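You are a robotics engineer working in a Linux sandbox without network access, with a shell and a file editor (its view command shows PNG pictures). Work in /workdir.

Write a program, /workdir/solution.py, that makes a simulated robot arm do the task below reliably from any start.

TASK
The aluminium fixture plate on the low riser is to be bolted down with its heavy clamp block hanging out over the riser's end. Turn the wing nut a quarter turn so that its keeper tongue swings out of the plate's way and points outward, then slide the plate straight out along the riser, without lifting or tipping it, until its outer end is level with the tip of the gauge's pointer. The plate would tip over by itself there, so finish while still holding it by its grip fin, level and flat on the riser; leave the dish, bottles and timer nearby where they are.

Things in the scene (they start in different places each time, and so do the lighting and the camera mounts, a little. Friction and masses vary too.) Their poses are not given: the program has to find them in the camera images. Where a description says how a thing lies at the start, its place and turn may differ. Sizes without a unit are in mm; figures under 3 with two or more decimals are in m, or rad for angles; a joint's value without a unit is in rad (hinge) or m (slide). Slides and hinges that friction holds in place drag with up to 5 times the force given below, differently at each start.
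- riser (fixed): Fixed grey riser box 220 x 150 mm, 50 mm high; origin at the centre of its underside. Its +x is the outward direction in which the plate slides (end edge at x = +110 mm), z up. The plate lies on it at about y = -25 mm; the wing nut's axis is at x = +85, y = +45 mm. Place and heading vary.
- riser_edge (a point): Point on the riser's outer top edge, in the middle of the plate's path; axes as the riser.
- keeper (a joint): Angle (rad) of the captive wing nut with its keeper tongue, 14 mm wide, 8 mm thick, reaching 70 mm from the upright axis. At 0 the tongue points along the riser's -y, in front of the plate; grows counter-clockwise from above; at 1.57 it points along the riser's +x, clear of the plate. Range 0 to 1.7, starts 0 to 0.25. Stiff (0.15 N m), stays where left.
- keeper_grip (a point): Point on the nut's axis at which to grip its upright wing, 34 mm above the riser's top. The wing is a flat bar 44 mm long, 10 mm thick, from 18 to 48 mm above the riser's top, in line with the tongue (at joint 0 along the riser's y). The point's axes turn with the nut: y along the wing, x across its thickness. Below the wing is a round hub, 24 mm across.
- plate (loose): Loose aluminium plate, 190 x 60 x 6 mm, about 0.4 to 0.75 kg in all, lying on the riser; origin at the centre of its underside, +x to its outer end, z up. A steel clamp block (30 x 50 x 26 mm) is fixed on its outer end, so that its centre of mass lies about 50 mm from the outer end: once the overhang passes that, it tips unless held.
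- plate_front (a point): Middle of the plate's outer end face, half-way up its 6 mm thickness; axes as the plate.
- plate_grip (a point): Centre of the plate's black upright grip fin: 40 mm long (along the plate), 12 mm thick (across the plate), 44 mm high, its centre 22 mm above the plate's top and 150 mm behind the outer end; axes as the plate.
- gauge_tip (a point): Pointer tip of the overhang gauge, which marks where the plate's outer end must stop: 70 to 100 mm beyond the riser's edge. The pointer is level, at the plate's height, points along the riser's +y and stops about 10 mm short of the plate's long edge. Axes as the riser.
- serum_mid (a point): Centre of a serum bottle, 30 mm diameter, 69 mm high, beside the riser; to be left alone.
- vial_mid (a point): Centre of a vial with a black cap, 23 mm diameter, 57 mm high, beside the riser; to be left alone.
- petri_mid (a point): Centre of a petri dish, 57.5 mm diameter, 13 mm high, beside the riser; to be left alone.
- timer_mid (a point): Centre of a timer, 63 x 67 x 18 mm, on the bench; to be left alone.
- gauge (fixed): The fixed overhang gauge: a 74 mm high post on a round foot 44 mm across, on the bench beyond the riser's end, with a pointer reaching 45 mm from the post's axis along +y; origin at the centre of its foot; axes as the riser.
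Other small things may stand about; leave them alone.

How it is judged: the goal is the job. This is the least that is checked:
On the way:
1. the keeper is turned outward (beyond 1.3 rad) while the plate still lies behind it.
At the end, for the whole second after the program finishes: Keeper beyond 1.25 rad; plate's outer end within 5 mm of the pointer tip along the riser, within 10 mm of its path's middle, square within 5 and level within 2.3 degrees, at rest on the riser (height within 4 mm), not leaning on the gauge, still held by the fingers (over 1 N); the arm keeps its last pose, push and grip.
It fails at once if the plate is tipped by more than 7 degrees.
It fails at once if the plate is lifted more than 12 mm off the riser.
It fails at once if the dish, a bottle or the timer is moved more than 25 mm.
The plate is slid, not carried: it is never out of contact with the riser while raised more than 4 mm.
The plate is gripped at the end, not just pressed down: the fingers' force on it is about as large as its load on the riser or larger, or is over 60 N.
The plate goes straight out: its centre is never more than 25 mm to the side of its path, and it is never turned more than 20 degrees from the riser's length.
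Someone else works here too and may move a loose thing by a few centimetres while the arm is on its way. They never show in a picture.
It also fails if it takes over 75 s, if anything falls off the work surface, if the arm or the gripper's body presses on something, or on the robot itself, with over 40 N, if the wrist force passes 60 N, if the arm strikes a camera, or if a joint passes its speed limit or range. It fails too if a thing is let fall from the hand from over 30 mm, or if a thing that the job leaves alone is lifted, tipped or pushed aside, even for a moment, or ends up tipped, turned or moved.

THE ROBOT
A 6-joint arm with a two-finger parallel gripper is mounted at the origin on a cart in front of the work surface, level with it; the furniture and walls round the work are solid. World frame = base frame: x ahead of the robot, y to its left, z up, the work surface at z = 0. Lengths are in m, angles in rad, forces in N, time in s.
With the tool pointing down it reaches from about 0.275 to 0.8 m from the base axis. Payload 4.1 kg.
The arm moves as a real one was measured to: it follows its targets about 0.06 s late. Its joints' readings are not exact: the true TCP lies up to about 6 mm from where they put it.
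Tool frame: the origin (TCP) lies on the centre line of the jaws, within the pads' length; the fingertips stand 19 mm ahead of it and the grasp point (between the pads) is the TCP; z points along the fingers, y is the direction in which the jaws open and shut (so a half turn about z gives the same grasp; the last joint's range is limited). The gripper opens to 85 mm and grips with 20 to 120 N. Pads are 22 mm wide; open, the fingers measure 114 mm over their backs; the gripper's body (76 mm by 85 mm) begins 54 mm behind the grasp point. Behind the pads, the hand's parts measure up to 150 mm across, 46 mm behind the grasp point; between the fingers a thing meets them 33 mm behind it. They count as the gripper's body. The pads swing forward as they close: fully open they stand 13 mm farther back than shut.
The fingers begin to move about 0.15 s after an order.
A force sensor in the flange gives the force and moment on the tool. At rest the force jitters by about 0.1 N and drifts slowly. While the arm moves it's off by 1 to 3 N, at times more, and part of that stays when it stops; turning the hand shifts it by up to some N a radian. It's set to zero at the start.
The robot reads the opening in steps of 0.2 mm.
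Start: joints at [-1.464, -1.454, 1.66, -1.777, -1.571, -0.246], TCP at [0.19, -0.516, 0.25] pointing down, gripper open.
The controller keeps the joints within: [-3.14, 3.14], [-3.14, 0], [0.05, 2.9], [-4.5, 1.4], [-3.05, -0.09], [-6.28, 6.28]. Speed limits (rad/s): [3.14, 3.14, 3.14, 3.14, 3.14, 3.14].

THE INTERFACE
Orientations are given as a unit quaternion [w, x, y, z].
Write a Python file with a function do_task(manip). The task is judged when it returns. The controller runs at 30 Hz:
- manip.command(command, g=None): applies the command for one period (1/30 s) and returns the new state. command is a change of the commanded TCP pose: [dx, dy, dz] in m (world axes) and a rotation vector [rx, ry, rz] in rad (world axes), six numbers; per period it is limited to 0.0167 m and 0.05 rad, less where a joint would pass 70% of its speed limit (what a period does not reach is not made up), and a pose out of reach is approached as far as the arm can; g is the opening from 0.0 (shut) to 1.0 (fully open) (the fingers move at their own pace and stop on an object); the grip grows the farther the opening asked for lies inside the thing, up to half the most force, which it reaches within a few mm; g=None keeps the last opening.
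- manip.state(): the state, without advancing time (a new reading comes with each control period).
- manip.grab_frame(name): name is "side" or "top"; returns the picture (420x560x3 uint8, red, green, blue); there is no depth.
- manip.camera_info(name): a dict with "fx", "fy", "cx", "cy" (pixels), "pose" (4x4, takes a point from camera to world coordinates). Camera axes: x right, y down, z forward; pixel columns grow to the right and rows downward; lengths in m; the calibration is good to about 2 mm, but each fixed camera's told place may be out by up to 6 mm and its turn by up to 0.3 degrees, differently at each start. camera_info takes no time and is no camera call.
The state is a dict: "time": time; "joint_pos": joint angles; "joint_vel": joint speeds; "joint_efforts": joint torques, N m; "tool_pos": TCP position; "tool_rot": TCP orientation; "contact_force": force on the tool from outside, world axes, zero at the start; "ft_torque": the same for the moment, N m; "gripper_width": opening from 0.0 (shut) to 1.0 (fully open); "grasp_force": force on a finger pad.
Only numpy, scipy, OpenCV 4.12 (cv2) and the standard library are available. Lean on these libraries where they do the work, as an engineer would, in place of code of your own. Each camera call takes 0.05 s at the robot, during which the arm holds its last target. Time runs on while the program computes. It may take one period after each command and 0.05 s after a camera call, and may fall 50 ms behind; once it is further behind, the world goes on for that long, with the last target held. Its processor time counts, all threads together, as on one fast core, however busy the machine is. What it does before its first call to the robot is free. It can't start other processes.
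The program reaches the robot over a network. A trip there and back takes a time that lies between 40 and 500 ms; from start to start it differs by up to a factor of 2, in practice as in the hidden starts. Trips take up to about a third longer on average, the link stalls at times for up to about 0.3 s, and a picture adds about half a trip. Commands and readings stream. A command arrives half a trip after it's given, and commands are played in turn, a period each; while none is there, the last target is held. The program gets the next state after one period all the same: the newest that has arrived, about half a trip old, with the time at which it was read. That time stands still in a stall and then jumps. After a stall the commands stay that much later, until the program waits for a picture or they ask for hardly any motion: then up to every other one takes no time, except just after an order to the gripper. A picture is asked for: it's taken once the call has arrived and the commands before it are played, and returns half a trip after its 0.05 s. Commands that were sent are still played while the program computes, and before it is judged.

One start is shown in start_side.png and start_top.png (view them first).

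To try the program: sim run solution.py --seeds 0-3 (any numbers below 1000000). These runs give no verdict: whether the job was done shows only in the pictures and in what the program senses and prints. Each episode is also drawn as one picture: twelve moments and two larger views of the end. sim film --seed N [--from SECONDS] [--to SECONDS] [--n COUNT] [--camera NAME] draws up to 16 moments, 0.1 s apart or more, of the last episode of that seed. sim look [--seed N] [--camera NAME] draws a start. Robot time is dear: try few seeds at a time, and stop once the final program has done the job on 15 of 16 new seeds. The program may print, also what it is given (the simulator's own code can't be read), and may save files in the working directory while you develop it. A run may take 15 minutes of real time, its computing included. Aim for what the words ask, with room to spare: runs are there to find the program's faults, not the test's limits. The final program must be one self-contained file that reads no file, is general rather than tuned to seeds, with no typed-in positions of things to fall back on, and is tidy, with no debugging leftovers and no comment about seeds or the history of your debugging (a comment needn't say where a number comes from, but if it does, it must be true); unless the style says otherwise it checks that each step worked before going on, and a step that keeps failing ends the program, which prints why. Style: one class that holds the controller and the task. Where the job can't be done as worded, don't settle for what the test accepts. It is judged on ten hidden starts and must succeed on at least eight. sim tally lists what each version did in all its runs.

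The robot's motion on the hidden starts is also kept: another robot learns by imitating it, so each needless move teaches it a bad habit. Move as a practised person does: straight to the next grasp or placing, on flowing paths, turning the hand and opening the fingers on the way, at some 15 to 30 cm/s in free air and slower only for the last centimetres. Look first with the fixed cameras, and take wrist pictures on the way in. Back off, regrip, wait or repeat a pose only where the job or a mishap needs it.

View /workdir/start_side.png

View /workdir/start_top.png

```bash
cd /workdir; ls -la; sim --help; python -c "import cv2,scipy,numpy;print(cv2.__version__,scipy.__version__,numpy.__version__)"; nproc
```

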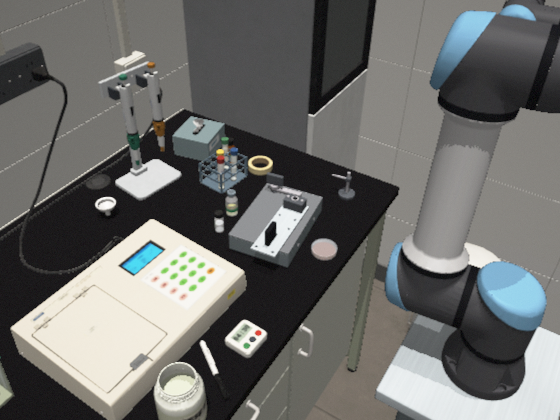

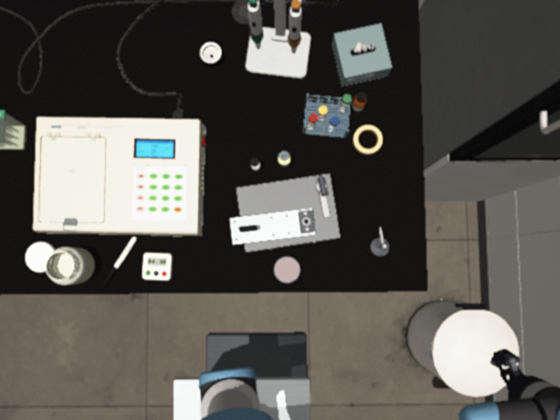

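```text
total 660
drwxr-xr-x  3 agent agent   4096 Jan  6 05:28 .
drwxr-xr-x 23 root  root    4096 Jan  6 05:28 ..
drwxr-xr-x  2 agent agent   4096 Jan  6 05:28 pics
-rw-r--r--  1 agent agent 361046 Jan  1  1970 start_side.png
-rw-r--r--  1 agent agent 295587 Jan  1  1970 start_top.png
usage: sim [-h] {run,look,film,tally} ...

positional arguments:
  {run,look,film,tally}

options:
  -h, --help            show this help message and exit
4.12.0 1.16.1 2.3.5
4
```

```bash
cd /workdir; sim run --help; sim look --help; sim film --help; sim tally; ls pics; for s in 1 2 3; do sim look --seed $s; done; ls pics .
```

```text
usage: sim run [-h] [--seeds SEEDS] [--film] program

positional arguments:
  program

options:
  -h, --help     show this help message and exit
  --seeds SEEDS
  --film
usage: sim look [-h] [--seed SEED] [--camera CAMERA]

options:
  -h, --help       show this help message and exit
  --seed SEED
  --camera CAMERA
usage: sim film [-h] [--seed SEED] [--from START] [--to STOP] [--n N]
                [--camera CAMERA]

options:
  -h, --help       show this help message and exit
  --seed SEED
  --from START
  --to STOP
  --n N
  --camera CAMERA
no runs yet
picture: /workdir/pics/look_1.png
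picture: /workdir/pics/look_2.png
picture: /workdir/pics/look_3.png
.:
pics
start_side.png
start_top.png

pics:
look_1.png
look_2.png
look_3.png
```

View /workdir/pics/look_1.png

View /workdir/pics/look_2.png

View /workdir/pics/look_3.png

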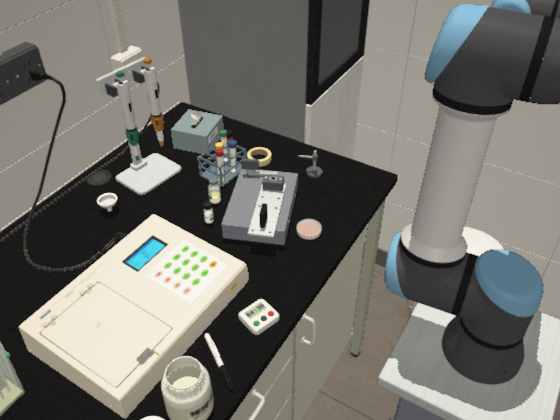

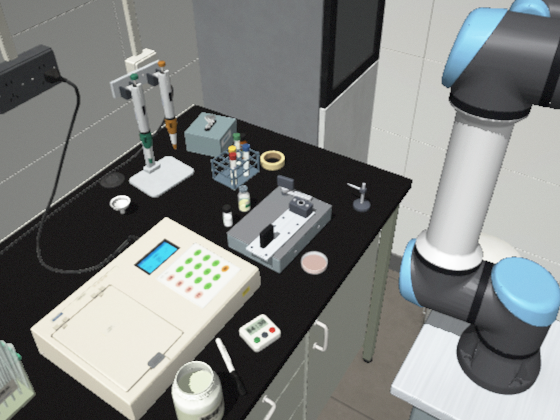

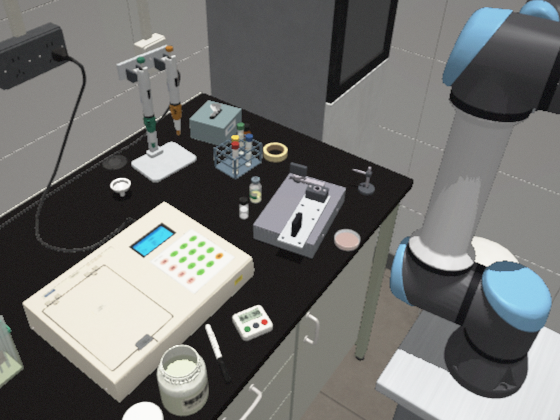

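```bash
cd /workdir; mkdir -p data; cat > probe.py <<'E'
import numpy as np, pickle, os, time
def do_task(m):
    d={'state':m.state()}
    for n in ('top','side'):
        d[n]=m.grab_frame(n); d[n+'_info']=m.camera_info(n)
        print(n,m.state()['time'])
    d['top2']=m.grab_frame('top')
    d['side2']=m.grab_frame('side')
    k='%d'%int(abs(d['top_info']['pose'][0][3])*1e8%1e6)
    print(k,d['top_info'],d['side_info'],d['state'])
    pickle.dump(d,open('data/p_%s.pkl'%k,'wb'))
E
sim run probe.py --seeds 0-7; ls data
```

```text
seed 0: ran (2.16 s)
  peaks (forces smoothed over 0.04 s; joint_speed as a share of its limit): {'wrist_N': 0.02, 'joint_speed': 0.0}
  printed:
    top 0.1667
    side 0.375
    192496 {'fx': 578.4610789856158, 'fy': 578.4610789856158, 'cx': 277.37016027992337, 'cy': 208.04075654088484, 'pose': array([[ 0.00267126, -0.99571261,  0.09246223,  0.44192496],
           [-0.99999495, -0.00281881, -0.0014652 , -0.07187718],
           [ 0.00171955, -0.09245784, -0.99571511,  1.38766383],
           [ 0.        ,  0.        ,  0.        ,  1.        ]])} {'fx': 564.2606878705411, 'fy': 564.2606878705411, 'cx': 274.0468886886836, 'cy': 199.8612989453718, 'pose': array([[-0.8449004 , -0.33522805,  0.41685186, -0.01100672],
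           [-0.53479292,  0.54658376, -0.6443933 ,  0.75393627],
           [-0.01182575, -0.76737758, -0.64108643,  0.92909429],
           [ 0.        ,  0.        ,  0.        ,  1.        ]])} {'time': 0.0, 'joint_pos': array([-1.46412 , -1.453512,  1.660032, -1.777296, -1.5708  , -0.246156]), 'joint_vel': array([ 1.69182746e-03, -9.10702129e-04, -3.20692246e-03, -1.47388209e-03,
           -2.85418478e-03, -6.51035782e-05]), 'joint_efforts': array([ 6.78787314e-03, -2.79539334e+01, -2.26716745e+01, -2.52438293e+00,
            1.45049752e-04,  1.89215649e-03]), 'tool_pos': array([ 0.19003028, -0.5160971 ,  0.25029665]), 'tool_rot': array([-6.46490310e-06,  8.20230772e-01, -5.72032762e-01, -8.05436432e-06]), 'contact_force': array([0., 0., 0.]), 'ft_torque': array([-9.06042205e-05, -1.27483033e-03,  7.71158123e-04]), 'grasp_force': 0.0, 'gripper_width': 1.0001405152224825}
seed 1: ran (2.18 s)
  peaks (forces smoothed over 0.04 s; joint_speed as a share of its limit): {'wrist_N': 0.02, 'joint_speed': 0.0}
  printed:
    top 0.15
    side 0.375
    170119 {'fx': 578.4610789856158, 'fy': 578.4610789856158, 'cx': 277.37016027992337, 'cy': 208.04075654088484, 'pose': array([[-0.01927774, -0.9975045 ,  0.06792004,  0.44170119],
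           [-0.99980037,  0.01887601, -0.00655169, -0.08256778],
           [ 0.00525328, -0.06803278, -0.99766926,  1.38318008],
           [ 0.        ,  0.        ,  0.        ,  1.        ]])} {'fx': 564.2606878705411, 'fy': 564.2606878705411, 'cx': 274.0468886886836, 'cy': 199.8612989453718, 'pose': array([[-0.85481132, -0.33615235,  0.39534693,  0.00657559],
           [-0.51890866,  0.56191436, -0.64419411,  0.75892788],
           [-0.00560376, -0.75581337, -0.65476313,  0.95229685],
           [ 0.        ,  0.        ,  0.        ,  1.        ]])} {'time': 0.0, 'joint_pos': array([-1.464096, -1.453488,  1.660008, -1.77732 , -1.570788, -0.246084]), 'joint_vel': array([-0.0005505 ,  0.00066998, -0.00272867, -0.0002593 ,  0.0033855 ,
            0.00276419]), 'joint_efforts': array([ 7.79441920e-03, -2.79600200e+01, -2.26693773e+01, -2.52369362e+00,
            5.27418446e-03,  4.35791906e-03]), 'tool_pos': array([ 0.19004743, -0.51610836,  0.25029786]), 'tool_rot': array([-1.34586038e-06,  8.20217043e-01, -5.72052447e-01,  4.34691236e-06]), 'contact_force': array([0., 0., 0.]), 'ft_torque': array([0.01477601, 0.0098501 , 0.00556776]), 'grasp_force': 0.0, 'gripper_width': 1.0001405152224825}
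seed 2: ran (2.17 s)
  peaks (forces smoothed over 0.04 s; joint_speed as a share of its limit): {'wrist_N': 0.02, 'joint_speed': 0.0}
  printed:
    top 0.1667
    side 0.3917
    797311 {'fx': 578.4610789856158, 'fy': 578.4610789856158, 'cx': 277.37016027992337, 'cy': 208.04075654088484, 'pose': array([[-0.02935586, -0.99555759,  0.08946126,  0.42797311],
           [-0.99955388,  0.02973029,  0.00285542, -0.09009234],
           [-0.00550245, -0.08933753, -0.99598621,  1.41204905],
           [ 0.        ,  0.        ,  0.        ,  1.        ]])} {'fx': 564.2606878705411, 'fy': 564.2606878705411, 'cx': 274.0468886886836, 'cy': 199.8612989453718, 'pose': array([[-0.839815  , -0.34055489,  0.42276841,  0.01165466],
           [-0.54246042,  0.55677737, -0.62907524,  0.75387522],
           [-0.02115323, -0.75764195, -0.65232753,  0.94738393],
           [ 0.        ,  0.        ,  0.        ,  1.        ]])} {'time': 0.0, 'joint_pos': array([-1.46406 , -1.453488,  1.66002 , -1.777296, -1.570824, -0.246072]), 'joint_vel': array([-0.00095486, -0.00135453,  0.0021023 ,  0.00104559,  0.00181432,
           -0.00244939]), 'joint_efforts': array([ 6.80454763e-03, -2.79641115e+01, -2.26718559e+01, -2.52447546e+00,
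            5.66220520e-04, -3.30797994e-03]), 'tool_pos': array([ 0.19005583, -0.51609243,  0.25028965]), 'tool_rot': array([-3.11798404e-06,  8.20223908e-01, -5.72042604e-01, -2.10472127e-05]), 'contact_force': array([0., 0., 0.]), 'ft_torque': array([-0.00022683,  0.00214663,  0.00161876]), 'grasp_force': 0.0, 'gripper_width': 1.0001405152224825}
seed 3: ran (2.18 s)
  peaks (forces smoothed over 0.04 s; joint_speed as a share of its limit): {'wrist_N': 0.02, 'joint_speed': 0.0}
  printed:
    top 0.1583
    side 0.3917
    322342 {'fx': 578.4610789856158, 'fy': 578.4610789856158, 'cx': 277.37016027992337, 'cy': 208.04075654088484, 'pose': array([[-0.01249184, -0.99706054,  0.07559259,  0.44322342],
           [-0.99991578,  0.0127221 ,  0.00256522, -0.09051847],
           [-0.00351938, -0.07555417, -0.99713549,  1.40696595],
           [ 0.        ,  0.        ,  0.        ,  1.        ]])} {'fx': 564.2606878705411, 'fy': 564.2606878705411, 'cx': 274.0468886886836, 'cy': 199.8612989453718, 'pose': array([[-0.81468021, -0.39325935,  0.42619625, -0.01139273],
           [-0.57945468,  0.5228986 , -0.62514745,  0.7514185 ],
           [ 0.02298765, -0.75625666, -0.65387111,  0.94408043],
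           [ 0.        ,  0.        ,  0.        ,  1.        ]])} {'time': 0.0, 'joint_pos': array([-1.464084, -1.453488,  1.659996, -1.777296, -1.570764, -0.246096]), 'joint_vel': array([-0.00148886,  0.00171851,  0.00039515,  0.00169106, -0.00079103,
           -0.00168792]), 'joint_efforts': array([ 2.91968943e-03, -2.79709856e+01, -2.26729016e+01, -2.51926805e+00,
            2.75653814e-03, -6.30114659e-04]), 'tool_pos': array([ 0.19005947, -0.51610335,  0.25030126]), 'tool_rot': array([-1.37474474e-05,  8.20223908e-01, -5.72042604e-01,  9.46556846e-06]), 'contact_force': array([0., 0., 0.]), 'ft_torque': array([-0.01163233,  0.00182194,  0.00886762]), 'grasp_force': 0.0, 'gripper_width': 1.0001405152224825}
seed 4: ran (2.1 s)
  peaks (forces smoothed over 0.04 s; joint_speed as a share of its limit): {'wrist_N': 0.02, 'joint_speed': 0.0}
  printed:
    top 0.15
    side 0.35
    389126 {'fx': 578.4610789856158, 'fy': 578.4610789856158, 'cx': 277.37016027992337, 'cy': 208.04075654088484, 'pose': array([[-0.03286227, -0.9949846 ,  0.09447606,  0.44389126],
           [-0.99944426,  0.03218592, -0.00867435, -0.08436105],
           [ 0.00559004, -0.09470861, -0.99548934,  1.37977782],
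           [ 0.        ,  0.        ,  0.        ,  1.        ]])} {'fx': 564.2606878705411, 'fy': 564.2606878705411, 'cx': 274.0468886886836, 'cy': 199.8612989453718, 'pose': array([[-0.82724407, -0.37273842,  0.42039662, -0.00440729],
           [-0.56149154,  0.52201647, -0.64204833,  0.76019827],
           [ 0.01986212, -0.76717982, -0.6411245 ,  0.95285894],
           [ 0.        ,  0.        ,  0.        ,  1.        ]])} {'time': 0.0, 'joint_pos': array([-1.464096, -1.453488,  1.660008, -1.777284, -1.570788, -0.246108]), 'joint_vel': array([-0.00028405,  0.00086622, -0.00088202, -0.00157173, -0.00164707,
            0.00070622]), 'joint_efforts': array([ 5.99507085e-03, -2.79677129e+01, -2.26729224e+01, -2.52263478e+00,
           -3.58481367e-03, -2.50446732e-03]), 'tool_pos': array([ 0.19004646, -0.51609925,  0.25029426]), 'tool_rot': array([-1.49292895e-05,  8.20223908e-01, -5.72042604e-01, -7.46361921e-06]), 'contact_force': array([0., 0., 0.]), 'ft_torque': array([ 0.00206349, -0.0038594 ,  0.01806011]), 'grasp_force': 0.0, 'gripper_width': 1.0001405152224825}
seed 5: ran (2.38 s)
  peaks (forces smoothed over 0.04 s; joint_speed as a share of its limit): {'wrist_N': 0.02, 'joint_speed': 0.0}
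  printed:
    top 0.2
    side 0.475
    831038 {'fx': 578.4610789856158, 'fy': 578.4610789856158, 'cx': 277.37016027992337, 'cy': 208.04075654088484, 'pose': array([[-0.01982931, -0.99474867,  0.10040856,  0.41831039],
           [-0.99980142,  0.01953035, -0.0039596 , -0.08417652],
           [ 0.00197779, -0.10046714, -0.99493841,  1.40978602],
           [ 0.        ,  0.        ,  0.        ,  1.        ]])} {'fx': 564.2606878705411, 'fy': 564.2606878705411, 'cx': 274.0468886886836, 'cy': 199.8612989453718, 'pose': array([[-0.84904719, -0.33853081,  0.40560541,  0.01753142],
           [-0.52801958,  0.56949739, -0.62997465,  0.74873388],
           [-0.01772539, -0.7490458 , -0.66228105,  0.93817708],
           [ 0.        ,  0.        ,  0.        ,  1.        ]])} {'time': 0.0, 'joint_pos': array([-1.464084, -1.453512,  1.660008, -1.777332, -1.570788, -0.246132]), 'joint_vel': array([ 0.00095145,  0.00352053, -0.00154056, -0.00301847,  0.00084891,
           -0.00011609]), 'joint_efforts': array([ 6.45419120e-03, -2.79762199e+01, -2.26775715e+01, -2.52049544e+00,
           -4.83059320e-03,  2.19646686e-03]), 'tool_pos': array([ 0.19005373, -0.51610703,  0.25031186]), 'tool_rot': array([ 1.22377700e-05,  8.20234204e-01, -5.72027840e-01,  1.61574028e-05]), 'contact_force': array([0., 0., 0.]), 'ft_torque': array([-0.01738089, -0.00611305, -0.00148283]), 'grasp_force': 0.0, 'gripper_width': 1.0001405152224825}
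seed 6: ran (2.22 s)
  peaks (forces smoothed over 0.04 s; joint_speed as a share of its limit): {'wrist_N': 0.02, 'joint_speed': 0.0}
  printed:
    top 0.1667
    side 0.4
    609044 {'fx': 578.4610789856158, 'fy': 578.4610789856158, 'cx': 277.37016027992337, 'cy': 208.04075654088484, 'pose': array([[ 0.02384344, -0.99595641,  0.08661598,  0.42609044],
           [-0.99971235, -0.0235294 ,  0.00464491, -0.10290018],
           [-0.00258811, -0.08670182, -0.99623095,  1.41068416],
           [ 0.        ,  0.        ,  0.        ,  1.        ]])} {'fx': 564.2606878705411, 'fy': 564.2606878705411, 'cx': 274.0468886886836, 'cy': 199.8612989453718, 'pose': array([[-8.28572950e-01, -3.70124849e-01,  4.20088637e-01,
            -8.15885216e-03],
           [-5.59880300e-01,  5.49033213e-01, -6.20561504e-01,
             7.48875756e-01],
           [-9.57381085e-04, -7.49379828e-01, -6.62139681e-01,
             9.53313823e-01],
           [ 0.00000000e+00,  0.00000000e+00,  0.00000000e+00,
             1.00000000e+00]])} {'time': 0.0, 'joint_pos': array([-1.46412 , -1.453512,  1.660008, -1.777308, -1.570824, -0.246072]), 'joint_vel': array([-0.00168258,  0.00289404,  0.00027917, -0.00182776, -0.00118928,
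            0.00094813]), 'joint_efforts': array([ 4.55173751e-03, -2.79682028e+01, -2.26721630e+01, -2.51828503e+00,
            5.00839549e-03,  2.11105081e-03]), 'tool_pos': array([ 0.19002539, -0.51610877,  0.25030946]), 'tool_rot': array([ 1.49925984e-05,  8.20206746e-01, -5.72067211e-01, -5.29961353e-06]), 'contact_force': array([0., 0., 0.]), 'ft_torque': array([ 0.00214978, -0.01163157,  0.00802039]), 'grasp_force': 0.0, 'gripper_width': 1.0001405152224825}
seed 7: ran (2.12 s)
  peaks (forces smoothed over 0.04 s; joint_speed as a share of its limit): {'wrist_N': 0.02, 'joint_speed': 0.0}
  printed:
    top 0.1583
    side 0.35
    302116 {'fx': 578.4610789856158, 'fy': 578.4610789856158, 'cx': 277.37016027992337, 'cy': 208.04075654088484, 'pose': array([[-0.01577339, -0.99709377,  0.07453333,  0.44302116],
           [-0.99953331,  0.01377382, -0.02726623, -0.07364216],
           [ 0.02616038, -0.07492862, -0.99684569,  1.37990125],
           [ 0.        ,  0.        ,  0.        ,  1.        ]])} {'fx': 564.2606878705411, 'fy': 564.2606878705411, 'cx': 274.0468886886836, 'cy': 199.8612989453718, 'pose': array([[-0.82145553, -0.37700222,  0.42787865, -0.00920702],
           [-0.57002337,  0.52064035, -0.63561543,  0.73492048],
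           [ 0.01685754, -0.76603064, -0.64258297,  0.92335162],
           [ 0.        ,  0.        ,  0.        ,  1.        ]])} {'time': 0.0, 'joint_pos': array([-1.464108, -1.453488,  1.659996, -1.777344, -1.570788, -0.24612 ]), 'joint_vel': array([-0.00122269,  0.00022086,  0.00021162,  0.00016767,  0.00253826,
           -0.00193944]), 'joint_efforts': array([ 5.87454681e-03, -2.79629696e+01, -2.26759252e+01, -2.51385846e+00,
           -2.99035240e-03, -6.41949357e-03]), 'tool_pos': array([ 0.19004232, -0.5161207 ,  0.25030606]), 'tool_rot': array([ 1.22378669e-05,  8.20223908e-01, -5.72042604e-01,  1.61573294e-05]), 'contact_force': array([0., 0., 0.]), 'ft_torque': array([ 0.01370692, -0.00477766, -0.01265566]), 'grasp_force': 0.0, 'gripper_width': 1.0001405152224825}
8 run
p_170119.pkl
p_192496.pkl
p_302116.pkl
p_322342.pkl
p_389126.pkl
p_609044.pkl
p_797311.pkl
p_831038.pkl
```

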